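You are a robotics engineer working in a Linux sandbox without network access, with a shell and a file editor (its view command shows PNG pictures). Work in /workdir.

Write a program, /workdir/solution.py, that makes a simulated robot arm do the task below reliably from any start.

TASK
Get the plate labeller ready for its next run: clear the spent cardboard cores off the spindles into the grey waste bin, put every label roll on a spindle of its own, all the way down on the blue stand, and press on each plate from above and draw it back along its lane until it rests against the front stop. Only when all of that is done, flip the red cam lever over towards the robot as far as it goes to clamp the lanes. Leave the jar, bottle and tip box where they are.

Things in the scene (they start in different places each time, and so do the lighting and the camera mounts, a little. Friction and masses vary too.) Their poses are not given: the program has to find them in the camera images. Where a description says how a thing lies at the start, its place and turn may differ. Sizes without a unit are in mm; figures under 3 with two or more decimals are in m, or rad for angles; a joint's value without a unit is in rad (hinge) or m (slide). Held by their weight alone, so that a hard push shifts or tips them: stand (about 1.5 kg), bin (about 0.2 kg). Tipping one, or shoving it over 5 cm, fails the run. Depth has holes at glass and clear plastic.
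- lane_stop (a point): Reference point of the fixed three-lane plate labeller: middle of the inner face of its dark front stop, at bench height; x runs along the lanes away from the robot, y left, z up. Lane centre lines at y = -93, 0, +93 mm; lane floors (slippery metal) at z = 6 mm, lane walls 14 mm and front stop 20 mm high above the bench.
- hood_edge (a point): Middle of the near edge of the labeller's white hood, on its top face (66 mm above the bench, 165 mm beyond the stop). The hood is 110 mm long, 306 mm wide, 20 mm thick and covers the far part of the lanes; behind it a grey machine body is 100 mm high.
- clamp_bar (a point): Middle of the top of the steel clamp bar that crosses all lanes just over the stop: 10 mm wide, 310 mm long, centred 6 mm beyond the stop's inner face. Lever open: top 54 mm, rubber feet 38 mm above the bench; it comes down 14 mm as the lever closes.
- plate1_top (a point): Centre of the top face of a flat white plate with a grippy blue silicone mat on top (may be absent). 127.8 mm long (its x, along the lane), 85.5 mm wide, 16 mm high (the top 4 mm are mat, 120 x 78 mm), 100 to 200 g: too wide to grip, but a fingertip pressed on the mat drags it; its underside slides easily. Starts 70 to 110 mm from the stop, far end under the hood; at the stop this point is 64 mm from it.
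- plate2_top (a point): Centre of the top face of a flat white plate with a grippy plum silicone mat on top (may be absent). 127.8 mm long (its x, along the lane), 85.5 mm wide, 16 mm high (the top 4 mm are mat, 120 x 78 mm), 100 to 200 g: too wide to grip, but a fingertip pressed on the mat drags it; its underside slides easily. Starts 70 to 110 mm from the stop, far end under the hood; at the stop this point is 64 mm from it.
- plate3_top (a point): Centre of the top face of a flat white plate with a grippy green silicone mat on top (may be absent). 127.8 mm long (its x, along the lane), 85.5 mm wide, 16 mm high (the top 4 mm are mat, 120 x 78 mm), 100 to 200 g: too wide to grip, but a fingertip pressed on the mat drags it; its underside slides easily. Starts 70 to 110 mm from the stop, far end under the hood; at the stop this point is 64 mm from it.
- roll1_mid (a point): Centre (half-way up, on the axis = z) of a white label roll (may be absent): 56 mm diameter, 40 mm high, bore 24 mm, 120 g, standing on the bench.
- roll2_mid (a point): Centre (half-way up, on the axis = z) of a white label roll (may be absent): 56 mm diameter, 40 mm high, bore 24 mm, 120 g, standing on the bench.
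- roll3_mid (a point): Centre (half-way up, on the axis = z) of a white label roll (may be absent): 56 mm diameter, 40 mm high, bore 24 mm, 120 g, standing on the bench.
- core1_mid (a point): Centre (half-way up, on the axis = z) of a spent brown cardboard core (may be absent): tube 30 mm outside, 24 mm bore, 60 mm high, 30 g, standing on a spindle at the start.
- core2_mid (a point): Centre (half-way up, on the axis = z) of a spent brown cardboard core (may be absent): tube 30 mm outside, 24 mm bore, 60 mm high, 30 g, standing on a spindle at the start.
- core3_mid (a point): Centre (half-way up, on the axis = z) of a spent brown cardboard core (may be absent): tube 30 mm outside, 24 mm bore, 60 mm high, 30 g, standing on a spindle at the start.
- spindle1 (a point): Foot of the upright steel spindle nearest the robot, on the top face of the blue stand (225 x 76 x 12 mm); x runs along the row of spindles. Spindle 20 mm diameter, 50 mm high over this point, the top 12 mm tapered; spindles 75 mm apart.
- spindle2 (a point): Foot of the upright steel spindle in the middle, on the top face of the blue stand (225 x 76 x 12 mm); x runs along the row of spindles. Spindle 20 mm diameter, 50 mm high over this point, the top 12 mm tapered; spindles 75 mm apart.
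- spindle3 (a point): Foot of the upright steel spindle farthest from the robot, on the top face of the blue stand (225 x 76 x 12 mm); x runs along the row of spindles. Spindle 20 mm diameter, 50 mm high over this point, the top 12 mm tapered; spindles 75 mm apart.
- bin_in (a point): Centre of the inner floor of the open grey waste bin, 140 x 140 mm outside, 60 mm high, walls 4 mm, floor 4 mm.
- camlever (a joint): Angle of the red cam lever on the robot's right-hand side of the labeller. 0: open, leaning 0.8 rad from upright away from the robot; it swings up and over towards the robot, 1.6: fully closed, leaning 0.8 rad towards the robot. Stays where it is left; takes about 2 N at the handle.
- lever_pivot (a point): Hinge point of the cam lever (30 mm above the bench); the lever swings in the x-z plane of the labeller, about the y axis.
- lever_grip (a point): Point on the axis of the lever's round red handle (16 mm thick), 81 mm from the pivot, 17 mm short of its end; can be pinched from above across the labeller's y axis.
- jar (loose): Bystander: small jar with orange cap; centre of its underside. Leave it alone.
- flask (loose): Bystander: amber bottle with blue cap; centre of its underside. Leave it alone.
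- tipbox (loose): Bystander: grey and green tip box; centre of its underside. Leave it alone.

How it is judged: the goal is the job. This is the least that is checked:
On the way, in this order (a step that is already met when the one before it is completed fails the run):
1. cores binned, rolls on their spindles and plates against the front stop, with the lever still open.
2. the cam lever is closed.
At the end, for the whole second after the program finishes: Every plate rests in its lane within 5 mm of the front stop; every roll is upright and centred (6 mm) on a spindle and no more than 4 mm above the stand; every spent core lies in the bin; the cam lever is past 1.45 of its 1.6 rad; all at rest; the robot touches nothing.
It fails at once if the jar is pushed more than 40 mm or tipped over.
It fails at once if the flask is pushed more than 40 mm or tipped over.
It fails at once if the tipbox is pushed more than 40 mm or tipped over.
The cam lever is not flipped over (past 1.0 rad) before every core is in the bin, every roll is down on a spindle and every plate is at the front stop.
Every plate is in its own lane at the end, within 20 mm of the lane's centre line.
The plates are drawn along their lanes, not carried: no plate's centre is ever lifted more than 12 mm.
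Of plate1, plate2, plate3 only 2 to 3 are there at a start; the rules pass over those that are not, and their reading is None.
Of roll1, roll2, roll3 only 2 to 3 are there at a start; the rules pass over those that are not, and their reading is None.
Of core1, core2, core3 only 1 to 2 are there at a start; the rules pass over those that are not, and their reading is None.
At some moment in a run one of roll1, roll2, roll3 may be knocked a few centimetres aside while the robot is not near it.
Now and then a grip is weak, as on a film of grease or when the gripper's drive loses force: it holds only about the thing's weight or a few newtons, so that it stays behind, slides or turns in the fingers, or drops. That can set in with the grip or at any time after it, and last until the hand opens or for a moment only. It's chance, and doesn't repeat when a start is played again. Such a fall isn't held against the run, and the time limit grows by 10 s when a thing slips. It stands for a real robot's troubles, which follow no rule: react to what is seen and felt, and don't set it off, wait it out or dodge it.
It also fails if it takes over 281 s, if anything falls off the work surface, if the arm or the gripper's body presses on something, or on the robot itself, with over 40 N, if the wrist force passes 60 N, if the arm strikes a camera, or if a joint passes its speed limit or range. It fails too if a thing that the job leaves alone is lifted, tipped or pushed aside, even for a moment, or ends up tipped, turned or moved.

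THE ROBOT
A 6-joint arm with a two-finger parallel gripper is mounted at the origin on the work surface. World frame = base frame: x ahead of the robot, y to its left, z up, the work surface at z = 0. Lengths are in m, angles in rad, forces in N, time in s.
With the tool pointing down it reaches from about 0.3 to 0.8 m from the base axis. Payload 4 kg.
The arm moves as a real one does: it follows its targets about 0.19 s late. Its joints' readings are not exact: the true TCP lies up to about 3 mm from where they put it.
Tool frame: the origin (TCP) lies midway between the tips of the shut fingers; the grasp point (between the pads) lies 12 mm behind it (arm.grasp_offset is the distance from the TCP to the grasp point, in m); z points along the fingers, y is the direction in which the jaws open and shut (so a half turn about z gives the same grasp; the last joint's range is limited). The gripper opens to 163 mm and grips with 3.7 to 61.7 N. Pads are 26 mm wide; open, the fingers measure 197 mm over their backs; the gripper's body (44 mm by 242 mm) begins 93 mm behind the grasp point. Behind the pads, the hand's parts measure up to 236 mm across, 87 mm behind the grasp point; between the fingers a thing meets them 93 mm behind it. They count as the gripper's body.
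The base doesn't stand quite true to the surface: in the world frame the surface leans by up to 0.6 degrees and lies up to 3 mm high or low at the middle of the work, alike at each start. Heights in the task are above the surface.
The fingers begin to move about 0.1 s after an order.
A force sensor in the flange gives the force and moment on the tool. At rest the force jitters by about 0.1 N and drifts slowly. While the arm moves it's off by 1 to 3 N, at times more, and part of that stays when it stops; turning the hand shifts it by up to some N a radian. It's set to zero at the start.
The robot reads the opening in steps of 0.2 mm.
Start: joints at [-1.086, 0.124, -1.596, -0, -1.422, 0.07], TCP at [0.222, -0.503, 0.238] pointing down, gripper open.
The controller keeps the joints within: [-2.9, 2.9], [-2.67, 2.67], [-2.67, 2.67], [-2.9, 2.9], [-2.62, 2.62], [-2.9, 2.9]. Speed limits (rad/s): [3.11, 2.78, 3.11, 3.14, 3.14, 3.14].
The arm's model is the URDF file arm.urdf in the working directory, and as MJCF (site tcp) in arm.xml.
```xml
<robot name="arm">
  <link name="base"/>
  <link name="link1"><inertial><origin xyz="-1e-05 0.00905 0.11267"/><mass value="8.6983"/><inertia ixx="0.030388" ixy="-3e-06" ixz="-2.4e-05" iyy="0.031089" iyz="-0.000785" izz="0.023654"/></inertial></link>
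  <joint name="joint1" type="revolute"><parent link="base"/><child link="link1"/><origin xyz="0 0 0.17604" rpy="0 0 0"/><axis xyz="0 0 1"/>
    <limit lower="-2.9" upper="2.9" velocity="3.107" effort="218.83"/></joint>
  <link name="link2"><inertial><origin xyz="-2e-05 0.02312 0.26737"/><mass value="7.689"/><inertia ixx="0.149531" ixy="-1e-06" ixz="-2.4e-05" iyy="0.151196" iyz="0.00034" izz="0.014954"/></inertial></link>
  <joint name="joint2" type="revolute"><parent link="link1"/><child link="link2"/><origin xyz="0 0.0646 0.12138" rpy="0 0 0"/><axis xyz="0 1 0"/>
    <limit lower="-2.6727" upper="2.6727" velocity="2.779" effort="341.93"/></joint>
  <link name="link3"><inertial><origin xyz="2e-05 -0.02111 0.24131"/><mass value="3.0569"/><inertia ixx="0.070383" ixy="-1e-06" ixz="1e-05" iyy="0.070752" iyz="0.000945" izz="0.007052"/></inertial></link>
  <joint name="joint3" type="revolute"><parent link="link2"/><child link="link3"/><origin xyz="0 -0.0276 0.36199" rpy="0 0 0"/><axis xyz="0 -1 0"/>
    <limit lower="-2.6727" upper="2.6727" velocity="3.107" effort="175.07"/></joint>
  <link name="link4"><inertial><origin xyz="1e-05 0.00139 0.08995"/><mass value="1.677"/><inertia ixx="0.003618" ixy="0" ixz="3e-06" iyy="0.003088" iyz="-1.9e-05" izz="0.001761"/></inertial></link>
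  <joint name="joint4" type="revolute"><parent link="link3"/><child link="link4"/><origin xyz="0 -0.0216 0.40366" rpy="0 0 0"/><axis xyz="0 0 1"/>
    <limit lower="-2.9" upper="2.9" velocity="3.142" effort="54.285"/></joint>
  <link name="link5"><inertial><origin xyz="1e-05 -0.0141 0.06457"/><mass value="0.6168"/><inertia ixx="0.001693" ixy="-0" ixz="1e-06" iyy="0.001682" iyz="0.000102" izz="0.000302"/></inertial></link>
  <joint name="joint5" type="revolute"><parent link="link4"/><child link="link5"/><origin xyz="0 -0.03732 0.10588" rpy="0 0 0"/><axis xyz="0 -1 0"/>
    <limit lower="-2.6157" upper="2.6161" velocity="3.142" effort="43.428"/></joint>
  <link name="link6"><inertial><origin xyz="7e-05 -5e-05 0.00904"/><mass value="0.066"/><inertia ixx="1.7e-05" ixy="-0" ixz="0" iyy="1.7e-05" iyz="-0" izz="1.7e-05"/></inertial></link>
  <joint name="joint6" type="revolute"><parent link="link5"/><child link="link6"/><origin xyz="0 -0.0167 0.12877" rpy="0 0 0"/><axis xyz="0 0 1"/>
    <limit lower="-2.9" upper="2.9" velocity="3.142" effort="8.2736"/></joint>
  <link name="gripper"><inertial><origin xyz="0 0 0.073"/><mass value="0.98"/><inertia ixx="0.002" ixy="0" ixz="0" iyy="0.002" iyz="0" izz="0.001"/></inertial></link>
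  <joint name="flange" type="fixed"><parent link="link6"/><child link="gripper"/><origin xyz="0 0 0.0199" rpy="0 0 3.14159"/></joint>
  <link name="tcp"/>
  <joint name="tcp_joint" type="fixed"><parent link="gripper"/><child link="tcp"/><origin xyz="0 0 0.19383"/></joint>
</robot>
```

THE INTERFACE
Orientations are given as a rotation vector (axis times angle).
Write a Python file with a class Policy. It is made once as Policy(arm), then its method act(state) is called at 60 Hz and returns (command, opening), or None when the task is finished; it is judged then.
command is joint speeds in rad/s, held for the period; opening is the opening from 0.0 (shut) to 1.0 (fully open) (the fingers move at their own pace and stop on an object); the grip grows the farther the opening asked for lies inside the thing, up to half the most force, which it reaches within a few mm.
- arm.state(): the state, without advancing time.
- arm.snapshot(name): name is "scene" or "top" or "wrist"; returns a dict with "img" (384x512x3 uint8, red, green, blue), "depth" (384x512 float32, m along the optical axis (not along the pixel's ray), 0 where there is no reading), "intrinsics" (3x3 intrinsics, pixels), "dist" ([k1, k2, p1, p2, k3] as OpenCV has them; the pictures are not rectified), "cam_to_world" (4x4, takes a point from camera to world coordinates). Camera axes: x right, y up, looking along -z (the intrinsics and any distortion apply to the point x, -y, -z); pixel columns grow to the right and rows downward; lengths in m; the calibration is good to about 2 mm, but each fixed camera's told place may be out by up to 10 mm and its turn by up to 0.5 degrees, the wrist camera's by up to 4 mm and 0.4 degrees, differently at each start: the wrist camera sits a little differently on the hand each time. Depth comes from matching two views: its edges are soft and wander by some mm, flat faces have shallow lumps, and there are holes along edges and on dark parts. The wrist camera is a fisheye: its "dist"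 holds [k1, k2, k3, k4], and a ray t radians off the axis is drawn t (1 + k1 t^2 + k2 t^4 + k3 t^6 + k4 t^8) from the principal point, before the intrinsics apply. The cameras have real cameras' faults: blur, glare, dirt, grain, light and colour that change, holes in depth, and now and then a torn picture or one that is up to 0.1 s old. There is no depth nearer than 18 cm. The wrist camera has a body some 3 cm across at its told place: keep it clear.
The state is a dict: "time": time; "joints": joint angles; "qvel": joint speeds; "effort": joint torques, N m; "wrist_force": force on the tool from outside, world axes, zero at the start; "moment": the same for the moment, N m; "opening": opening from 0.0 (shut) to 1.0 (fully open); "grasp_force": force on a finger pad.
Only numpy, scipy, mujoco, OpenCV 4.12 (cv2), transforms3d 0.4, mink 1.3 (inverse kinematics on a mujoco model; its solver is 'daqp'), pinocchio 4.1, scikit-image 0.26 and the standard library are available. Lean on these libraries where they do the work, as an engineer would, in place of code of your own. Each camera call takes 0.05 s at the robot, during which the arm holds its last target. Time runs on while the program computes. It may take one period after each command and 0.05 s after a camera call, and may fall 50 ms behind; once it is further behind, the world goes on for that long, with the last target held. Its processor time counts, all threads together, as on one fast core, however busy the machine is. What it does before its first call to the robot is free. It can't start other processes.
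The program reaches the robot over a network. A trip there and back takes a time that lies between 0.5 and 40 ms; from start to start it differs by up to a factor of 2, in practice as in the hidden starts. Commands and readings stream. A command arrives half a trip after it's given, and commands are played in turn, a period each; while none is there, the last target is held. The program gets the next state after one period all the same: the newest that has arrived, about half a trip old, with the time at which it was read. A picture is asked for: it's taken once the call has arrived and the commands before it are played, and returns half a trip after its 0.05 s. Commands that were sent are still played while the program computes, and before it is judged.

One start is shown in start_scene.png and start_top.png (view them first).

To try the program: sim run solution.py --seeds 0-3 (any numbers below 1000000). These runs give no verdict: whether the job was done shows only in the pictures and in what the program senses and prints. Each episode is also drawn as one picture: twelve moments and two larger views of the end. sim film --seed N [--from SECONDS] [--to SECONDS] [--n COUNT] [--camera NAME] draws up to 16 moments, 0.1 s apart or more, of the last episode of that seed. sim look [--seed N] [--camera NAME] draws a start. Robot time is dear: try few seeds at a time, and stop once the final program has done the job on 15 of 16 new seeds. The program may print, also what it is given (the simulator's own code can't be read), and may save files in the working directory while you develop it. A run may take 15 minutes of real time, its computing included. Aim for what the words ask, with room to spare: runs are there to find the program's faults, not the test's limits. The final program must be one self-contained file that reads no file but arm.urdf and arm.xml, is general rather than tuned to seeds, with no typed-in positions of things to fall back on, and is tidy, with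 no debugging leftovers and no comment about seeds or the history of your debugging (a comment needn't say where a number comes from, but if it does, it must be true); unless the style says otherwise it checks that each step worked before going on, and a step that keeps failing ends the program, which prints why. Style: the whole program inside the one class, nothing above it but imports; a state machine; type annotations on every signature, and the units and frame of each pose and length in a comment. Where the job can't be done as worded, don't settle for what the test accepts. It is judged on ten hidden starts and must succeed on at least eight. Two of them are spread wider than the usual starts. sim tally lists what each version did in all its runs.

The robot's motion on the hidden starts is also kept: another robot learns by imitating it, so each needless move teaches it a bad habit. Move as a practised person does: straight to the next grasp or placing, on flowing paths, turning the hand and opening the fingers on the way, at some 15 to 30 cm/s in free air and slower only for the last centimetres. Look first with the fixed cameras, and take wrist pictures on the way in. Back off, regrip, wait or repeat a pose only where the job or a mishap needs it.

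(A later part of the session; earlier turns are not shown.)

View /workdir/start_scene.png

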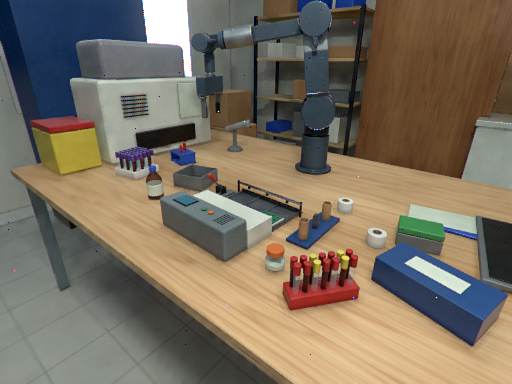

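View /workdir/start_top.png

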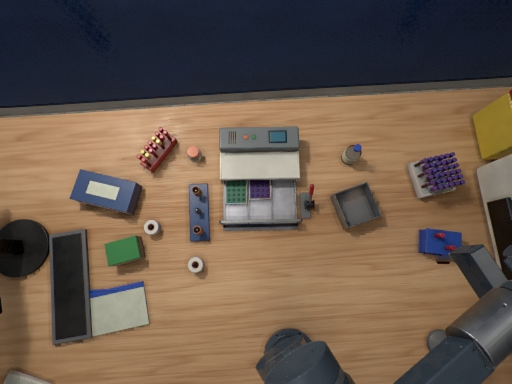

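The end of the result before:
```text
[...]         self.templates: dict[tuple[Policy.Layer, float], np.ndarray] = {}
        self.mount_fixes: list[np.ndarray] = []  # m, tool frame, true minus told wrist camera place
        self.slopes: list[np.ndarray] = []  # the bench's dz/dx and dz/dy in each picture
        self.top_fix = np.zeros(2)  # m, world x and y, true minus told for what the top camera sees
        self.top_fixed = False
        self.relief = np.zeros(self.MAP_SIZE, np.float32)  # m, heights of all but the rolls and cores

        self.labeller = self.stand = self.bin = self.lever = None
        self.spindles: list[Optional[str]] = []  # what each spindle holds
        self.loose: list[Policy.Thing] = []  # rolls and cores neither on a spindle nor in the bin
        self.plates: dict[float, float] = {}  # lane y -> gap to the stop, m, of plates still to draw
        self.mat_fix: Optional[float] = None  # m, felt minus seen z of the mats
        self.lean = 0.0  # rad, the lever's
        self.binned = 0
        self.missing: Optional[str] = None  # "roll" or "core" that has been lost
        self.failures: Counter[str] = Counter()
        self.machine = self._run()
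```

```bash
cd /workdir && wc -l solution.py && sed -n 1,460p solution.py
```

```bash
cd /workdir && sed -n 460,900p solution.py
```

```bash
cd /workdir && sed -n 900,1400p solution.py
```

```bash
cd /workdir && ls . dev data old | head -150; cat dev/wrap.py; cat dev/drop.py; cat dev/exp2.py; cat dev/off.py; cat dev/ed.py; sim tally
```

```text
1300 solution.py
from collections import Counter, deque
from dataclasses import dataclass, field
from operator import itemgetter
from typing import Any, Callable, Generator, NamedTuple, Optional

import cv2
import mink
import mujoco
import numpy as np
from scipy.ndimage import label
from scipy.optimize import least_squares, linear_sum_assignment
from scipy.signal import correlate
from scipy.spatial.distance import cdist
from scipy.spatial.transform import Rotation


class Policy:
    """Readies the plate labeller: cores to the bin, rolls on spindles, plates forward, lever over.

    A state machine: each state is a generator that yields one command per period and
    returns the name of the next state.

    Units are m, rad, s and N throughout. Frames and poses:
      world      the robot's base frame; x, y and z are in it unless said otherwise.
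      height     distance above the bench, which is not quite the world's z = 0.
      hand pose  [x, y, z, yaw, tilt] of the TCP in the world. At yaw = tilt = 0 the fingers point
                 down, the jaws move along y and the camera is on the +x side; tilt is about the
                 jaw axis.
      place      [x, y, z, yaw] of a thing's own frame in the world, z being that of the bench there.
    """

    Command = tuple[np.ndarray, float]  # joint speeds (rad/s), opening (0 to 1)
    Motion = Generator[Command, None, bool]  # returns whether it ran its course
    State = Generator[Command, None, str]  # returns the next state

    class Layer(NamedTuple):
        """A thing's outline at one height: a rounded rectangle, m, in the thing's frame."""
        height: float  # of the face, above what the thing stands on
        half_x: float
        half_y: float
        corner: float = 0.0  # corner radius
        wall: float = 1.0  # hollow beyond this distance inside the outline
        centres: tuple[float, ...] = (0.0,)  # x of each copy of the outline
        slack: float = 0.0  # extra height error allowed on thin or curved parts
        covered: bool = False  # whether higher things may stand on it

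    @dataclass(eq=False)
    class Thing:
        """What is known of one thing."""
        shape: str
        place: np.ndarray  # m and rad, world
        base: float = 0.0  # m, height of its lowest point
        lean: float = 0.0  # rad by which a roll's or core's axis leans from upright towards its own x
        spread: np.ndarray = field(default_factory=np.array([0.015, 0.015, 0.01, 0.03]).copy)  # sigma of place

    @dataclass
    class Shot:
        """One picture with its depth turned into points."""
        camera: str
        raw: dict[str, Any]
        pose: np.ndarray  # 4x4, camera (x right, y down, z forward) to world, m
        points: np.ndarray  # m, world, per pixel; NaN without depth
        height: np.ndarray  # m above the bench, per pixel
        bench: np.ndarray  # world z of the bench = bench @ (x, y, 1), m
        drift: np.ndarray  # sigma that the hand's motion adds to a place seen here, m and rad

    class Match(NamedTuple):
        """Where an outline fits a picture best."""
        place: np.ndarray  # m and rad, world
        play: np.ndarray  # by how much the place may differ and fit about as well, m and rad
        fit: float  # -1 to 1; at most `shown`
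        shown: float  # share of the outline that the picture shows

    class Fit(NamedTuple):
        """A way to hold the hand among the things around it."""
        merit: float  # m, the room, with a little for a wide opening and a small turn
        turn: float  # rad about z
        gap: float  # m, opening
        room: float  # m left around the hand

    class GiveUp(Exception):
        """A step keeps failing."""

    # Motion.
    DT = 1 / 60  # s
    FAST, NEAR, SLOW, TOUCH = 0.27, 0.16, 0.05, 0.012  # m/s: free air, up and down, last cm, contact
    TURN_RATE = 1.3  # rad/s
    BLEND = 21  # periods over which corners are rounded
    HEADROOM = 0.025  # m kept above things while travelling
    BUMP = 15.0  # N, an unforeseen contact
    SLIGHT_TURNS, ANY_TURNS = np.linspace(-0.6, 0.6, 9), np.linspace(-np.pi / 2, np.pi / 2, 21)  # rad
    PRESS = 14.0  # N on a plate's mat
    TRIES = 5

    # Gripper, m, tool frame.
    STROKE = 0.163
    GRASP_BACK = 0.012  # grasp point behind the TCP
    FINGER_THICK, FINGER_HALF_WIDTH = 0.017, 0.015
    BODY_BACK, BODY_HALF_X, BODY_HALF_Y = 0.104, 0.022, 0.121
    PAD_CORNER = 0.0115  # |x| of the pads' outer corners
    PAD_ROUNDING = 0.0008  # by which blur sets those corners back in a picture
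    FIRM = 0.008  # how far inside a thing the opening is asked for
    LIGHT = 0.0003  # the same for a grip in which a blocked thing slides before the wrist force gets high

    # Things, m, each in its own frame; the labeller's is at lane_stop.
    ROLL_WIDTH, ROLL_HEIGHT = 0.056, 0.040
    CORE_WIDTH, CORE_HEIGHT = 0.030, 0.060
    STAND_TOP, SPINDLE_TOP = 0.012, 0.062
    SPINDLES = (-0.075, 0.0, 0.075)  # x
    LANES = (0.093, 0.0, -0.093)  # y, in working order
    PLATE_LENGTH, PLATE_TOP = 0.1278, 0.022
    BAR_X, HOOD_X = 0.011, 0.165  # the lanes are open from above between these
    PIVOT_HEIGHT, LEVER_ARM, HANDLE_WIDTH = 0.030, 0.081, 0.016
    HUB_HALF, HUB_TOP = 0.012, 0.040  # half length and height of the hub around the pivot
    LEVER_LEAN = 0.8  # rad from upright: + open, - closed
    SHAPES = {
        "labeller": (Layer(0.066, 0.055, 0.153, centres=(0.220,)),
                     Layer(0.052, 0.005, 0.155, centres=(0.006,), slack=0.008)),
        "stand": (Layer(0.012, 0.1125, 0.038, covered=True),),
        "spindles": (Layer(0.055, 0.011, 0.011, 0.011, centres=SPINDLES, slack=0.018),),
        "bin": (Layer(0.052, 0.073, 0.073, wall=0.011, slack=0.015),),
        "roll": (Layer(0.040, 0.028, 0.028, 0.028, wall=0.016),),
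    }
    TUBES = {"roll": (ROLL_WIDTH, ROLL_HEIGHT), "core": (CORE_WIDTH, CORE_HEIGHT)}  # outer diameter and length
    BORE = 0.024
    RIGHTING = 0.5  # rad of lean from which a roll surely falls back upright
    GRIP_BELOW = {"roll": 0.010, "core": 0.004}  # TCP below the middle of the thing
    SURE = 0.6  # least fit of an outline, as a share of what is shown of it

    # Height map of the work area, m, world.
    MAP_ORIGIN, MAP_CELL, MAP_SIZE = np.array([0.15, -0.70]), 0.005, (170, 280)

    def __init__(self, arm: Any) -> None:
        self.arm = arm
        model = mujoco.MjModel.from_xml_path("arm.xml")
        self.target = mink.Configuration(model)  # joint targets sent so far
        self.actual = mink.Configuration(model)  # joints as read
        self.task = mink.FrameTask("tcp", "site", position_cost=1.0, orientation_cost=1.0)
        self.limits = [mink.ConfigurationLimit(model, min_distance_from_limits=0.05),
                       mink.VelocityLimit(model, {f"joint{i + 1}": 2.2 for i in range(6)})]
        window = np.bartlett(self.BLEND + 2)[1:-1]
        self.blend = window / window.sum()

        self.now: dict[str, Any] = {}
        self.hand = np.zeros(5)  # hand pose as read
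        self.lead = np.zeros(5)  # hand pose that runs along straight legs; the target is its moving average
        self.home = np.zeros(5)  # hand pose at the start, clear of the top camera's view
        self.leads: deque[np.ndarray] = deque(maxlen=self.BLEND)
        self.hands: deque[np.ndarray] = deque(maxlen=4)
        self.forces: deque[np.ndarray] = deque(maxlen=15)  # N, world
        self.rest_force = np.zeros(3)  # N, world, wrist reading without contact
        self.gap = self.STROKE  # m, opening asked for
        self.eased = False  # whether the grip is kept light
        self.held: Optional[Policy.Thing] = None
        self.grips: deque[float] = deque(maxlen=4)  # N, the latest pad forces
        self.hang = 0.0  # m that the held thing reaches below the TCP

        self.rays: dict[str, np.ndarray] = {}
        self.templates: dict[tuple[Policy.Layer, float], np.ndarray] = {}
        self.mount_fixes: list[np.ndarray] = []  # m, tool frame, true minus told wrist camera place
        self.slopes: list[np.ndarray] = []  # the bench's dz/dx and dz/dy in each picture
        self.top_fix = np.zeros(2)  # m, world x and y, true minus told for what the top camera sees
        self.top_fixed = False
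        self.relief = np.zeros(self.MAP_SIZE, np.float32)  # m, heights of all but the rolls and cores

        self.labeller = self.stand = self.bin = self.lever = None
        self.spindles: list[Optional[str]] = []  # what each spindle holds
        self.loose: list[Policy.Thing] = []  # rolls and cores neither on a spindle nor in the bin
        self.plates: dict[float, float] = {}  # lane y -> gap to the stop, m, of plates still to draw
        self.mat_fix: Optional[float] = None  # m, felt minus seen z of the mats
        self.lean = 0.0  # rad, the lever's
        self.binned = 0
        self.missing: Optional[str] = None  # "roll" or "core" that has been lost
        self.failures: Counter[str] = Counter()
        self.machine = self._run()

    def act(self, state: dict[str, Any]) -> Optional[Command]:
        self.now = state
        self.actual.update(state["joints"])
        tool = self._tool()
        yaw = np.arctan2(tool[0, 1], -tool[1, 1])
        yaw = self.lead[3] + self._wrap(yaw - self.lead[3], 2 * np.pi)
        self.hand = np.array([*tool[:3, 3], yaw, -np.arcsin(tool[2, 0])])
        self.hands.append(self.hand)
        self.forces.append(np.asarray(state["wrist_force"]))
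        self.grips.append(state["grasp_force"])
        return next(self.machine, None)

    def _run(self) -> Generator[Command, None, None]:
        states = {"survey": self._survey, "choose": self._choose, "pull core": self._pull_core,
                  "pick": self._pick, "bin core": self._bin_core, "mount roll": self._mount_roll,
                  "set down": self._set_down, "search": self._search, "draw plate": self._draw_plate,
                  "close lever": self._close_lever}
        name = "survey"
        try:
            while name != "done":
                name = yield from states[name]()
        except self.GiveUp as reason:
            print(f"Stopped in state '{name}': {reason}")
        yield from self._settle()

    def _failed(self, what: str) -> None:
        """Counts a failed step and ends the program when it keeps failing."""
        self.failures[what] += 1
        print(f"{self.now['time']:.1f} s: {what}")
        if self.failures[what] >= self.TRIES:
            raise self.GiveUp(f"{what}, {self.TRIES} times")

    # ---------------------------------------------------------------- states

    def _survey(self) -> State:
        """Finds everything with the top camera."""
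        self.target.update(self.now["joints"])
        self.home = self.hand.copy()
        self._halt()
        while True:
            self._shoot("wrist")
            problem = self._read_scene(self._shoot("top", 3))
            if problem is None:
                return "choose"
            self._failed(problem)
            yield from self._wait(0.2)

    def _choose(self) -> State:
        """Takes the next part of the job; the lever comes last."""
        yield from ()
        if self.missing:
            return "search"
        if any(thing.shape == "core" for thing in self.loose):
            return "pick"
        if "core" in self.spindles:
            return "pull core"
        if self.loose:
            return "pick"
        return "draw plate" if self.plates else "close lever"

    def _pull_core(self) -> State:
        """Grips a core on its spindle and draws it off."""
        index = self.spindles.index("core")
        grip, turn = self.CORE_HEIGHT / 2 - self.GRIP_BELOW["core"], 0.0

        def aim() -> np.ndarray:
            return self._at(self.stand, self.SPINDLES[index], 0, self.STAND_TOP + grip, turn)

        def look() -> bool:
            self._see_stand(self._shoot("wrist"))
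            return self.spindles[index] == "core"

        self._open(self.CORE_WIDTH + 0.034)
        yield from self._head_for(aim() + [0, 0, 0.1, 0, 0])
        _, turn, gap, _ = self._fit_hand(aim(), self.CORE_WIDTH + 0.004, self.SLIGHT_TURNS)
        self._open(gap)
        if not ((yield from self._reach(aim, look)) and (yield from self._grip(self.CORE_WIDTH))):
            self._failed("no hold on a core")
            self._open(gap)
            yield from self._withdraw(0.06)
            return "choose"
        self.spindles[index] = None
        self.held, self.hang = self.Thing("core", self.stand.place.copy()), grip
        self._disturb(self.stand)
        if not (yield from self._move(self._raised(0.085), self.NEAR)):
            return self._lost()
        return "bin core"

    def _bin_core(self) -> State:
        """Carries the held core into the bin and sees that it is there."""
        side = 0.028 if self.binned % 2 else -0.028  # m along the jaw axis, so that two cores do not meet
        turn = self.lead[3] - self.bin.place[3]
        height = max(0.042 + self.hang, 0.068)  # m; the core clears one that lies there, the fingers the rim

        def aim() -> np.ndarray:
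            return self._at(self.bin, -side * np.sin(turn), side * np.cos(turn), height, turn)

        def look() -> bool:
            self._see(self._shoot("wrist"), self.bin)
            return True

        if not ((yield from self._reach(aim, look, drop=0.05, looks=1)) and (yield from self._settle(self.BUMP))):
            return self._lost()
        yield from self._let_go(self.CORE_WIDTH + 0.034)
        yield from self._withdraw(0.06, 0.015)
        if self._bin_cover(self._shoot("wrist"), aim()[:2]) < 0.08:
            self._failed("the core is not to be seen in the bin")
            self.missing = "core"
        else:
            self.binned += 1
            self.failures.clear()
        return "choose"

    def _pick(self) -> State:
        """Picks up the nearest loose thing, cores before rolls."""
        due = [thing for thing in self.loose if thing.shape == "core"] or self.loose
        thing = due[int(np.argmin([np.linalg.norm(thing.place[:2] - self.lead[:2]) for thing in due]))]
        width, length = self.TUBES[thing.shape]
        turn, planned, tight, sighted = 0.0, np.full(4, np.inf), False, False

        def aim() -> np.ndarray:
            nonlocal turn, width, planned, tight
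            self._face(thing, self.stand.place[3])
            height = thing.base + self._half_height(thing.shape, thing.lean) - self.GRIP_BELOW[thing.shape]
            if np.any(np.abs(thing.place - planned) > (0.008, 0.008, 0.008, 0.2)):
                planned, width = thing.place.copy(), self.TUBES[thing.shape][0]
                pose = self._at(thing, 0, 0, height)
                fit = self._fit_hand(pose, width, np.zeros(1) if abs(thing.lean) > self.RIGHTING else self.ANY_TURNS)
                if thing.shape == "core" and abs(thing.lean) > 1.3 and fit.room < 0.004:  # try it by its ends
                    by_ends = self._fit_hand(pose, length, -np.sign(thing.place[3:]) * np.pi / 2)
                    fit, width = max((fit, width), (by_ends, length))
                turn, tight = fit.turn, fit.room < 0.002
                self._open(fit.gap)
            return self._at(thing, 0, 0, height, turn)

        def look() -> bool:
            nonlocal sighted
            shot = self._shoot("wrist")
            if thing.shape == "roll" and not thing.lean:
                sighted |= self._see(shot, thing, 0.035 if sighted else 0.08)
            else:
                sighted |= self._see_fallen(shot, thing)
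            return sighted or np.linalg.norm(self.hand[:2] - thing.place[:2]) > 0.04

        def cramped() -> bool:
            return tight

        self._open(width + 0.030)
        yield from self._head_for(self._at(thing, 0, 0, 0.11))
        self.loose.remove(thing)
        if not ((yield from self._reach(aim, look, cramped=cramped)) and sighted and (yield from self._grip(width))):
            self._failed(f"no hold on a {thing.shape}")
            self.missing = thing.shape
            return "search"
        self.held, self.hang = thing, self.hand[2] - thing.place[2] - thing.base
        if not (yield from self._move(self._raised(0.05), self.NEAR)):
            return self._lost()
        return "bin core" if thing.shape == "core" else "set down" if thing.lean else "mount roll"

    def _mount_roll(self) -> State:
        """Lowers the held roll over the nearest free spindle and sees that it is down on the stand."""
        free = [i for i, content in enumerate(self.spindles) if content is None]
        if not free:
            raise self.GiveUp("no spindle is free for the roll")
        seats = [self._at(self.stand, self.SPINDLES[i], 0, self.STAND_TOP + self.hang) for i in free]
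        nearest = seats[int(np.argmin([np.linalg.norm(seat[:2] - self.lead[:2]) for seat in seats]))]
        if not (yield from self._head_for(nearest + [0, 0, 0.085, 0, 0])):
            return self._lost()
        fits = [self._fit_hand(seat, self.ROLL_WIDTH, self.SLIGHT_TURNS) for seat in seats]
        best = int(np.argmax([min(fit.merit, 0.008) - 0.01 * np.linalg.norm(seat[:2] - self.lead[:2])
                              for fit, seat in zip(fits, seats)]))
        index, (_, turn, gap, _) = free[best], fits[best]

        def pose(underside: float) -> np.ndarray:
            """Hand pose with the roll's underside at this height (m) on the spindle's axis."""
            return self._at(self.stand, self.SPINDLES[index], 0, underside + self.hang, turn)

        if not (yield from self._travel(pose(self.SPINDLE_TOP + 0.035), short=0.03)):
            return self._lost()
        self._see_stand(self._shoot("wrist"))
        if not (yield from self._travel(pose(self.SPINDLE_TOP + 0.035))):
            return self._lost()
        self.eased = True
        down = yield from self._move(pose(self.SPINDLE_TOP + 0.004), 0.09)
        self._tare()
        down = down and (yield from self._move(pose(self.SPINDLE_TOP - 0.012), self.SLOW, 8.0))
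        down = down and (yield from self._move(pose(self.STAND_TOP + 0.003), 0.09, 8.0))
        down = down and (yield from self._settle(8.0))
        self._disturb(self.stand)
        if not down and not self._holding():
            return self._lost()
        if not down and self.hand[2] > pose(self.SPINDLE_TOP - 0.018)[2]:
            self._failed("the roll caught on its spindle")
            self._open(self.ROLL_WIDTH - self.FIRM)
            return "set down" if (yield from self._move(pose(self.SPINDLE_TOP + 0.035), 0.09)) else self._lost()
        yield from self._let_go(gap)
        yield from self._withdraw(0.085, 0.045)
        self._see_stand(self._shoot("wrist"))
        if self.spindles[index] != "roll":
            self._failed("the roll is not to be seen down on its spindle")
            self.missing = "roll"
        else:
            self.failures.clear()
        return "choose"

    def _set_down(self) -> State:
        """Stands a roll that sits askew in the hand on the bench, tilted far enough back to tip upright."""
        left = float(np.clip(self.held.lean, -self.RIGHTING, self.RIGHTING))  # rad of its lean that the roll is let go with
        tilt = left - self.held.lean
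        spot = self._free_spot(0.16 if tilt else 0.08)
        yaw = np.arctan2(spot[1], spot[0]) - np.sign(tilt) * np.pi / 2 if tilt else self.lead[3]  # hand leans sideways
        height = self._half_height("roll", left) - self.GRIP_BELOW["roll"] * np.cos(tilt) + 0.003
        pose = np.array([*spot, self.stand.place[2] + height, yaw, tilt])
        arrived = yield from self._travel(np.array([*spot, pose[2] + 0.08, yaw, 0.0]))
        arrived = arrived and (yield from self._move(pose + [0, 0, 0.035, 0, 0], self.NEAR))
        if not (arrived and (yield from self._settle())):
            return self._lost()
        self._tare()
        self.eased = True
        if (yield from self._move(pose, 0.03, 6.0)):
            yield from self._settle(6.0)
        self._open(self.ROLL_WIDTH + 0.030)
        self.held, self.hang, self.missing = None, 0.0, "roll"
        yield from self._wait(0.3)
        return "search"

    def _lost(self) -> str:
        """Notes that the held thing did not get to its place."""
        self.missing = self.held.shape
        self.held, self.hang = None, 0.0
        self._failed(f"lost hold of a {self.missing}")
        return "search"

    def _search(self) -> State:
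        """Finds a roll or core that is unaccounted for: from here, over each new hump, then with the arm aside."""
        self._open(max(self.gap, self._width() + 0.020))
        yield from self._move(self._raised(max(0.115 - self.lead[2], 0.0)), self.NEAR)
        self._open(max(self.gap, 0.10))
        vantage = here = np.array([*self.lead[:4], 0.0])
        radius = np.linalg.norm(here[:2])
        spare = [np.array([*(here[:2] * max(radius - 0.12, 0.32) / radius), 0.2, self.stand.place[3], 0.0]), self.home]
        visited: list[np.ndarray] = []  # world x, y
        while True:
            yield from self._travel(vantage)
            yield from self._settle()
            humps = self._find_missing()
            if humps is None:
                self.missing = None
                return "choose"
            humps = [hump for hump in humps if all(np.linalg.norm(hump - spot) > 0.04 for spot in visited)]
            if humps and len(visited) < self.TRIES:
                visited.append(humps[int(np.argmin([np.linalg.norm(hump - here[:2]) for hump in humps]))])
                vantage = np.array([*(visited[-1] - (0.025, 0.0)), 0.14, 0.0, 0.0])  # the hump just clear of the fingers
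            elif spare:
                vantage = spare.pop(0)
            else:
                raise self.GiveUp(f"a {self.missing} is nowhere to be seen")

    def _draw_plate(self) -> State:
        """Presses the shut fingers on a plate's mat, draws the plate to the front stop and sees that it is there."""
        lane = next(iter(self.plates))
        turn = self._fit_hand(self._at(self.labeller, self.HOOD_X - 0.02, lane, self.PLATE_TOP), 0.0,
                              np.array([0.0, -0.15, 0.15, np.pi / 2]), sweep=0.115).turn
        room = self.FINGER_HALF_WIDTH * np.cos(turn) + self.FINGER_THICK * abs(np.sin(turn)) + 0.004  # m, TCP to bar or hood
        farthest, nearest = self.HOOD_X - room, self.BAR_X + room  # m, labeller x of the TCP

        def press_x() -> float:
            """Where to press (m, labeller x): as far from the hood now as from the bar at the end."""
            return min(farthest, (farthest + nearest + self.plates[lane]) / 2)

        def aim() -> np.ndarray:
            above = 0.005 if self.mat_fix is None else self.mat_fix + 0.0025
            return self._at(self.labeller, press_x(), lane, self.PLATE_TOP + above, turn)

        def look() -> bool:
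            self._see_lanes(self._shoot("wrist"))
            return True

        self._open(0.0)
        drop, looks = (0.1, 3) if self.mat_fix is None else (0.065, 0)  # later plates are seen from the one before
        if (yield from self._reach(aim, look, drop, looks)):
            if (yield from self._touch(self._at(self.labeller, press_x(), lane, self.PLATE_TOP))):
                yield from self._drag(self.plates[lane], press_x() - nearest)
        yield from self._withdraw(0.065, 0.028)
```

```text
        yield from self._withdraw(0.065, 0.028)
        seen = self._see_lanes(self._shoot("wrist"))
        if lane not in seen:
            yield from self._settle()
            seen = self._see_lanes(self._shoot("wrist"))
        if lane in seen and self.plates[lane] < 0.003:
            del self.plates[lane]
        else:
            self._failed(f"the plate in lane {self.LANES.index(lane) + 1} from the left is not at the stop")
        return "choose"

    def _close_lever(self) -> State:
        """Pinches the handle, swings it over to its stop and sees that it stays there."""
        def pose(lean: float) -> np.ndarray:
            """Hand pose that holds the handle at this lean (rad)."""
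            height = self.PIVOT_HEIGHT + self.LEVER_ARM * np.cos(lean) - self.GRASP_BACK
            return self._at(self.lever, self.LEVER_ARM * np.sin(lean), 0, height)

        def aim() -> np.ndarray:
            return pose(self.lean)

        def look() -> bool:
            self._see_lever(self._shoot("wrist"))
            return True

        gap = self.HANDLE_WIDTH + 0.030  # m
        self._open(gap)
        self.lever.place[2:] = self.labeller.place[2:]
        if (yield from self._reach(aim, look, drop=0.09)) and (yield from self._grip(self.HANDLE_WIDTH)):
            self.eased = True
            self._tare()
            for lean in np.arange(self.lean, -self.LEVER_LEAN - 0.25, -0.025):
                ending = lean < -self.LEVER_LEAN + 0.08
                if not (yield from self._move(pose(lean), 0.025 if ending else 0.13, 35.0)):
                    break
                push = self._push()
                resistance = push[:2] @ self._axes(self.lever.place[3])[:, 0] * np.cos(lean) - push[2] * np.sin(lean)
                if lean < -self.LEVER_LEAN and resistance > 9.0:  # N along the arc: the lever is at its stop
                    break
            self._halt()
        self._open(gap)
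        yield from self._wait(0.15)
        yield from self._withdraw(0.07)
        yield from self._settle()
        if not any(self._see_lever(self._shoot("wrist")) for _ in range(self.TRIES)):
            raise self.GiveUp("the lever's handle is not to be seen")
        if self.lean < -self.LEVER_LEAN + 0.08:
            return "done"
        self._failed("the lever is not fully closed")
        return "close lever"

    # ---------------------------------------------------------------- motion

    def _tool(self) -> np.ndarray:
        """4x4, tool to world (m), as read."""
        return self.actual.get_transform_frame_to_world("tcp", "site").as_matrix()

    def _tick(self) -> Command:
        """The command that takes the arm to the smoothed lead."""
        if self.eased:
            self.gap = self._width() - self.LIGHT
        self.leads.append(self.lead.copy())
        pose = self.blend @ np.array(self.leads)
        turn = Rotation.from_euler("ZYX", [pose[3], pose[4], np.pi]).as_matrix()
        self.task.set_target(mink.SE3.from_rotation_and_translation(mink.SO3.from_matrix(turn), pose[:3]))
        speeds = mink.solve_ik(self.target, [self.task], self.DT, "daqp", 1e-6, limits=self.limits)
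        self.target.integrate_inplace(speeds, self.DT)
        return speeds, float(np.clip(self.gap / self.STROKE, 0.0, 1.0))

    def _halt(self) -> None:
        """Calls off the motion under way: the hand is to stay where it is."""
        self.lead = self.hand.copy()
        self.leads.extend([self.hand] * self.BLEND)

    def _tare(self) -> None:
        self.rest_force = np.median(self.forces, axis=0)

    def _push(self) -> np.ndarray:
        """Contact force on the hand since the last tare, N, world."""
        return np.mean(list(self.forces)[-3:], axis=0) - self.rest_force

    def _holding(self) -> bool:
        return max(self.grips) > 0.05

    def _upset(self, limit: float) -> bool:
        """Whether the contact force has passed the limit (N), which halts the hand, or the held thing is gone."""
        if np.linalg.norm(self._push()) > limit:
            self._halt()
            return True
        return self.held is not None and not self._holding()

    def _move(self, goal: np.ndarray, speed: float, limit: float = np.inf, short: float = 0.0) -> Motion:
        """Runs the lead straight to a hand pose, or to `short` (m) of it; the next move blends in."""
        while True:
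            step = goal - self.lead
            distance = np.linalg.norm(step[:3])
            periods = max(distance / speed, np.abs(step[3:]).max() / self.TURN_RATE) / self.DT
            if periods < 1e-3 or distance < short:
                return True
            self.lead = self.lead + step / max(round(periods), 1)
            yield self._tick()
            if self._upset(limit):
                return False

    def _settle(self, limit: float = np.inf) -> Motion:
        """Lets the hand catch up with the lead."""
        for _ in range(50):
            if np.linalg.norm((self.hand - self.lead)[:3]) < 0.002 and np.ptp(self.leads, axis=0).max() < 1e-3:
                break
            yield self._tick()
            if self._upset(limit):
                return False
        return True

    def _wait(self, seconds: float) -> Motion:
        for _ in range(round(seconds / self.DT)):
            yield self._tick()
        return True

    def _raised(self, rise: float) -> np.ndarray:
        """The lead's hand pose, `rise` (m) higher."""
        return self.lead + [0, 0, rise, 0, 0]

    def _travel(self, goal: np.ndarray, short: float = 0.0) -> Motion:
        """Goes straight over to a hand pose, or to `short` (m) of it, on a taut arch above what is in the way."""
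        share = np.linspace(0, 1, 25)
        route = self.lead + share[:, None] * (goal - self.lead)
        length = np.linalg.norm(goal[:2] - self.lead[:2])
        floor = self._safe_z(route[:, :2]) if length > 0.01 else route[:, 2]
        route[:, 2] = np.maximum(route[:, 2], floor)
        if not (yield from self._move(route[0], self.NEAR)):
            return False
        at = 0
        while at < len(route) - 1:
            slopes = (route[at + 1:, 2] - route[at, 2]) / (share[at + 1:] - share[at])
            at += 1 + int(np.flatnonzero(slopes > slopes.max() - 1e-6)[-1])
            rest = short - length * (1 - share[at])
            if not (yield from self._move(route[at], self.FAST, short=rest)):
                return False
            if rest > 0:
                break
        return True

    def _head_for(self, goal: np.ndarray) -> Motion:
        """Covers most of a long way to a hand pose, then checks the rolls while the arm does not yet hide them."""
        if np.linalg.norm(goal[:2] - self.lead[:2]) > 0.35:
            if not (yield from self._travel(goal, short=0.19)):
                return False
            if self.loose:
                self._see_rolls(self._shoot("top"))
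        return True

    def _reach(self, aim: Callable[[], np.ndarray], look: Callable[[], bool], drop: float = 0.1, looks: int = 3,
               cramped: Callable[[], bool] = bool) -> Motion:
        """Travels to `drop` (m) above the hand pose aim() and comes down on it, with look() on the way.

        If cramped(), the fingers may touch something, so they feel their way down.
        """
        def above(rise: float) -> np.ndarray:
            return aim() + [0, 0, rise, 0, 0]

        if looks and not ((yield from self._travel(above(drop), short=0.05)) and look()):
            return False
        for _ in range(self.TRIES):
            if not (yield from self._travel(above(drop))):
                return False
            for count, rise in ((2, max(drop - 0.045, 0.018)), (3, 0.018)):
                if not (yield from self._move(above(0.055 if cramped() else rise), 0.13)):
                    return False
                if cramped():
                    yield from self._settle()
                if looks >= count and not look():
                    self._halt()
                    return False
                change = aim() - self.lead
                if np.linalg.norm(change[:2]) > 0.010 or abs(change[3]) > 0.2:
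                    self._halt()  # the thing is not where it was: come in afresh
                    break
                self.lead[:2] += change[:2]
            else:
                self._tare()
                speed, limit = (self.TOUCH, 6.0) if cramped() else (0.07, self.BUMP)
                return (yield from self._move(aim(), speed, limit))
        return False

    def _grip(self, width: float) -> Motion:
        """Lets the hand arrive and closes it firmly on a thing of this width (m)."""
        if not (yield from self._settle(self.BUMP)):
            return False
        self._open(width - self.FIRM)
        for _ in range(48):
            yield self._tick()
            if min(self.grips) > 1.0 and abs(self._width() - width) < 0.006:
                return True
        return False

    def _open(self, gap: float) -> None:
        """Asks for this opening (m)."""
        self.gap, self.eased = gap, False

    def _width(self) -> float:
        """The opening as read, m."""
        return self.now["opening"] * self.STROKE

    def _let_go(self, gap: float) -> Motion:
        """Opens to `gap` (m); the moment the fingers take to start is used for a look at the rolls still to do."""
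        self._open(gap)
        yield from self._wait(0.05)
        self._see_rolls(self._shoot("top"))
        self.held, self.hang = None, 0.0
        return True

    def _withdraw(self, rise: float, until: float = 0.0) -> Motion:
        """Heads up by `rise` (m); returns when the hand has risen by `until` (m)."""
        level = self.lead[2] + until
        yield from self._move(self._raised(rise), self.NEAR)
        for _ in range(40):
            if self.hand[2] > level:
                break
            yield self._tick()
        return True

    def _touch(self, mat: np.ndarray) -> Motion:
        """Creeps down until the fingertips meet the mat, which is seen at this hand pose."""
        for _ in range(120):
            self.lead[2] = max(self.lead[2] - self.TOUCH * self.DT, mat[2] - 0.010)
            yield self._tick()
            if self.now["grasp_force"] > 0.4 or self._push()[2] > 5.0:
                self._halt()
                if self.hand[2] > mat[2] + 0.008:
                    return False
                self.mat_fix = self.hand[2] - mat[2]
                self.lead[2] -= 0.0004
                self.leads.extend([self.lead.copy()] * self.BLEND)
                return True
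        return False

    def _drag(self, gap: float, stroke: float) -> Motion:
        """Draws the pressed plate over its gap (m) to the stop, the fingers moving `stroke` (m) at most."""
        back = -self._axes(self.labeller.place[3])[:, 0]  # world direction
        along = np.append(back, np.median(self.slopes, axis=0) @ back)
        start = self.lead[:2].copy()
        stroke = min(stroke, gap + 0.012)
        for _ in range(360):
            done = (self.lead[:2] - start) @ back
            self.lead[:3] += along * min((0.10 if done < gap - 0.006 else 0.025) * self.DT, stroke - done)
            press = 2 * self.now["grasp_force"]  # N, shared by the two fingertips
            self.lead[2] += 0.00007 * (press - self.PRESS) * self.DT  # slow, as the arm is stiff and late
            yield self._tick()
            drawn = (self.hand[:2] - start) @ back
            resistance = -self._push()[:2] @ back
            if resistance > 25.0 or (drawn > gap - 0.008 and resistance > 2.5 + 0.5 * press):
                self._halt()
                return True
            if drawn > stroke - 0.001:
                break
        return False

    # ---------------------------------------------------------------- geometry

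    @staticmethod
    def _wrap(angle: float, period: float) -> float:
        return (angle + period / 2) % period - period / 2

    @staticmethod
    def _axes(yaw: float) -> np.ndarray:
        """2x2, takes (x, y) from a frame with this yaw (rad) to the world's directions."""
        return np.array([[np.cos(yaw), -np.sin(yaw)], [np.sin(yaw), np.cos(yaw)]])

    def _at(self, thing: Thing, x: float = 0.0, y: float = 0.0, height: float = 0.0, turn: float = 0.0) -> np.ndarray:
        """Hand pose at x, y, height (m) in the thing's frame, turned from it by `turn` (rad)."""
        place = thing.place
        return np.array([*(place[:2] + self._axes(place[3]) @ (x, y)), place[2] + height, place[3] + turn, 0.0])

    def _local(self, place: np.ndarray, points: np.ndarray) -> np.ndarray:
        """x, y (m) of world points in the frame of a place or a hand pose."""
        return (points[..., :2] - place[:2]) @ self._axes(place[3])

    def _half_height(self, shape: str, lean: float) -> float:
        """Half the height (m) of a roll or core with this lean (rad)."""
        width, length = self.TUBES[shape]
        return float(length * abs(np.cos(lean)) + width * abs(np.sin(lean))) / 2

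    def _face(self, thing: Thing, yaw: float) -> None:
        """Of the frames that describe a roll or core, takes the one whose yaw is nearest to this one (rad)."""
        nearest = yaw + self._wrap(thing.place[3] - yaw, np.pi) if abs(thing.lean) > self.RIGHTING else yaw
        thing.lean *= np.copysign(1.0, np.cos(nearest - thing.place[3]))
        thing.place[3] = nearest

    def _map_points(self) -> np.ndarray:
        """World x, y (m) of each cell of the height map."""
        return self.MAP_ORIGIN + self.top_fix + (np.indices(self.MAP_SIZE).transpose(1, 2, 0) + 0.5) * self.MAP_CELL

    def _scenery(self) -> np.ndarray:
        """The height map (m) with what it is too coarse for, and the rolls and cores where they are now."""
        rods = [(self._at(self.labeller, 0.006, -0.155), self._at(self.labeller, 0.006, 0.155), 0.003, 0.054)]
        corners = [self._at(self.bin, 0.068 * x, 0.068 * y) for x, y in ((-1, -1), (-1, 1), (1, 1), (1, -1))]
        rods += [(corners[i - 1], corners[i], 0.003, 0.060) for i in range(4)]
        for arm in (0.03, 0.05, 0.07, 0.09):  # m along the lever
            spot = self._at(self.lever, arm * np.sin(self.lean))
            rods.append((spot, spot, 0.010, self.PIVOT_HEIGHT + arm * np.cos(self.lean) + self.HANDLE_WIDTH / 2))
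        for x, content in zip(self.SPINDLES, self.spindles):
            spot, radius = self._at(self.stand, x), self.TUBES[content][0] / 2 if content else 0.010
            rods.append((spot, spot, radius, self.SPINDLE_TOP + 0.010 * (content == "core")))
        rods += [(thing.place, thing.place, 0.030, thing.base + 2 * self._half_height(thing.shape, thing.lean))
                 for thing in self.loose]
        heights = np.zeros_like(self.relief)
        for start, end, radius, top in sorted(rods, key=itemgetter(3)):
            ends = (np.array([start[:2], end[:2]]) - self.MAP_ORIGIN - self.top_fix) / self.MAP_CELL
            cv2.line(heights, *ends[:, ::-1].astype(int).tolist(), float(top), round(2 * radius / self.MAP_CELL))
        return np.maximum(heights, self.relief)

    def _obstacles(self, lowest: float) -> np.ndarray:
        """Rows of world x, y and height (m) for everything higher than `lowest` (m)."""
        heights = self._scenery()
        return np.c_[self._map_points()[heights > lowest], heights[heights > lowest]].astype(np.float32)

    def _free_spot(self, room: float) -> np.ndarray:
        """World x, y (m) of a nearby bare spot of bench, in easy reach and with `room` (m) around it."""
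        clearance = cv2.distanceTransform((self._scenery() < 0.010).astype(np.uint8), cv2.DIST_L2, 5) * self.MAP_CELL
        cells = self._map_points()
        merit = np.minimum(clearance, room) - 0.05 * np.linalg.norm(cells - self.lead[:2], axis=2)
        merit[(np.abs(np.linalg.norm(cells, axis=2) - 0.42) > 0.09) | (np.abs(cells[..., 1]) > cells[..., 0])] = -1.0
        return cells[np.unravel_index(np.argmax(merit), merit.shape)]

    def _safe_z(self, track: np.ndarray) -> np.ndarray:
        """Lowest world z (m) at which the TCP may pass each world x, y of the track."""
        things = self._obstacles(0.03)
        near = np.all((things[:, :2] > track.min(0) - 0.14) & (things[:, :2] < track.max(0) + 0.14), axis=1)
        things = things[near]
        distance = np.hypot(things[:, 0] - track[:, :1], things[:, 1] - track[:, 1:])
        reach = max(self.gap, self._width()) / 2 + self.FINGER_THICK + 0.015
        fingers = np.where(distance < reach, things[:, 2], 0.0).max(1, initial=0.03) + self.hang
        body = np.where(distance < self.BODY_HALF_Y + 0.02, things[:, 2], 0.0).max(1, initial=0.0) - self.BODY_BACK
        return self.stand.place[2] + np.maximum(fingers, body) + self.HEADROOM

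    def _fit_hand(self, pose: np.ndarray, width: float, turns: np.ndarray, sweep: float = 0.0) -> Fit:
        """The least of the turns (rad) from a hand pose, and an opening, that leave room around a thing this wide (m).

        With no width, only the hand's body is minded, all along a stroke of `sweep` (m) back from the pose.
        """
        height = pose[2] - self.stand.place[2]
        things = self._obstacles(max(height - 0.002, 0.009))
        distance = np.linalg.norm(things[:, :2] - pose[:2], axis=1)
        low = things[(distance < 0.1) & (distance > 0.022), :2] if width else np.zeros((0, 2))
        tall = things[(distance < 0.16 + sweep) & (things[:, 2] > height + self.BODY_BACK - 0.008), :2]
        tall = np.vstack([tall + back * self._axes(pose[3])[:, 0] for back in np.arange(0, sweep + 0.01, 0.02)])
        fits = []
        for turn in turns:
            turned = pose + [0, 0, 0, turn, 0]
            body = np.abs(self._local(turned, tall)) - (self.BODY_HALF_X, self.BODY_HALF_Y)
            along, across = np.abs(self._local(turned, low)).T
            backs = across - width / 2 - self.FINGER_THICK  # m behind fingers that touch the thing
            for slack in (0.015, 0.011, 0.007):  # m between each pad and the thing
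                jaws = np.maximum(along - self.FINGER_HALF_WIDTH, backs - slack)
                room = min(body.max(1).min(initial=0.010), jaws.min(initial=0.010))
                fits.append(self.Fit(room + 0.4 * slack - 0.002 * abs(turn), float(turn), width + 2 * slack, room))
        return max(fits)

    # ---------------------------------------------------------------- cameras

    def _shoot(self, camera: str, frames: int = 1) -> Shot:
        """Takes a picture and measures each pixel's height above the bench; more frames fill holes and tears."""
        raws = [self.arm.snapshot(camera) for _ in range(frames)]
        raw = dict(raws[0])
        if frames > 1:
            raw["depth"] = np.ma.median(np.ma.masked_equal([one["depth"] for one in raws], 0), axis=0).filled(0)
        pose = raw["cam_to_world"] @ np.diag([1.0, -1.0, -1.0, 1.0])
        drift = np.zeros(4)
        if camera == "wrist":
            self._calibrate_mount(raw, pose)
            if self.mount_fixes:
                pose[:3, 3] += self._tool()[:3, :3] @ np.median(self.mount_fixes, axis=0)
            if len(self.hands) > 1:  # the picture may be a little old
                drift = 0.04 * np.abs(self.hands[-1] - self.hands[0])[:4] / (self.DT * (len(self.hands) - 1))
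                drift[:2] += 0.05 * drift[3]
        else:
            pose[:2, 3] += self.top_fix
        if camera not in self.rays:
            self.rays[camera] = self._pixel_rays(raw)
        depth = np.where(raw["depth"] > 0, raw["depth"], np.float32(np.nan))
        points = cv2.transform(self.rays[camera] * depth[..., None], pose[:3].astype(np.float32))
        bench = self._fit_bench(points[::4, ::4].reshape(-1, 3), pose[:2, 3], 0.3 if camera == "wrist" else 0.6)
        height = cv2.transform(points, np.array([[-bench[0], -bench[1], 1.0, -bench[2]]], np.float32))
        self.slopes.append(bench[:2])
        return self.Shot(camera, raw, pose, points, height, bench, drift)

    @staticmethod
    def _pixel_rays(raw: dict[str, Any]) -> np.ndarray:
        """Each pixel's ray in the camera frame, scaled to unit depth; NaN at the fisheye's rim."""
        rows, columns = raw["depth"].shape
        pixels = np.mgrid[:columns, :rows].T.reshape(-1, 1, 2).astype(float)
        lens = cv2.fisheye if len(raw["dist"]) == 4 else cv2
        rays = lens.undistortPoints(pixels, raw["intrinsics"], np.asarray(raw["dist"], float)).reshape(rows, columns, 2)
        rays[np.linalg.norm(rays, axis=2) > 1.8] = np.nan
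        return np.dstack([rays, np.ones((rows, columns))]).astype(np.float32)

    def _fit_bench(self, points: np.ndarray, centre: np.ndarray, radius: float) -> np.ndarray:
        """Plane z = (x, y, 1) @ result of the bench within `radius` of the world x, y `centre`; m."""
        points = points[(np.abs(points[:, 2]) < 0.04) & (np.linalg.norm(points[:, :2] - centre, axis=1) < radius)]
        if self.labeller is not None:
            x, y = self._local(self.labeller.place, points).T
            points = points[(x < -0.04) | (np.abs(y) > 0.17)]
        if len(points) < 30:
            return np.zeros(3)
        basis = np.c_[points[:, :2], np.ones(len(points))]
        plane = np.array([0.0, 0.0, np.percentile(points[:, 2], 40)])
        for band in (0.009, 0.006, 0.004, 0.0035):
            on = np.abs(points[:, 2] - basis @ plane) < band
            plane = np.linalg.lstsq(basis[on], points[on, 2], rcond=None)[0]
        return plane

    @staticmethod
    def _rectify(raw: dict[str, Any], pose: np.ndarray, image: np.ndarray, grid: np.ndarray,
                 size: tuple[int, int]) -> np.ndarray:
        """Resamples an image on a flat grid whose point (column, row) is at grid @ (column, row, 1), m, world."""
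        to_camera = pose[:3, :3].T @ (grid - np.outer(pose[:3, 3], (0, 0, 1)))
        lens = cv2.fisheye if len(raw["dist"]) == 4 else cv2
        maps = lens.initUndistortRectifyMap(raw["intrinsics"], np.asarray(raw["dist"], float),
                                            np.linalg.inv(to_camera), np.eye(3), size, cv2.CV_32FC1)
        return cv2.remap(image, *maps, cv2.INTER_LINEAR, borderValue=0)

    @staticmethod
    def _peak(scores: np.ndarray) -> np.ndarray:
        """Index of an array's maximum, to a fraction of a cell."""
        index = np.unravel_index(np.argmax(scores), scores.shape)
        peak = np.array(index, float)
        for axis, at in enumerate(index):
            if 0 < at < scores.shape[axis] - 1:
                before, top, after = scores[index[:axis] + (slice(at - 1, at + 2),) + index[axis + 1:]]
                peak[axis] += 0.5 * (after - before) / max(2 * top - before - after, 1e-9)
        return peak

    def _calibrate_mount(self, raw: dict[str, Any], pose: np.ndarray) -> None:
        """Finds the wrist camera's true place on the hand from where it shows the open pads' dark tips."""
        gap = self._width()
        if len(self.mount_fixes) >= 9 or self.held or gap < 0.06 or abs(gap - self.gap) > 0.0005:
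            return
        tool = self._tool()
        camera = np.linalg.inv(tool) @ pose  # camera to tool
        if self.mount_fixes:
```

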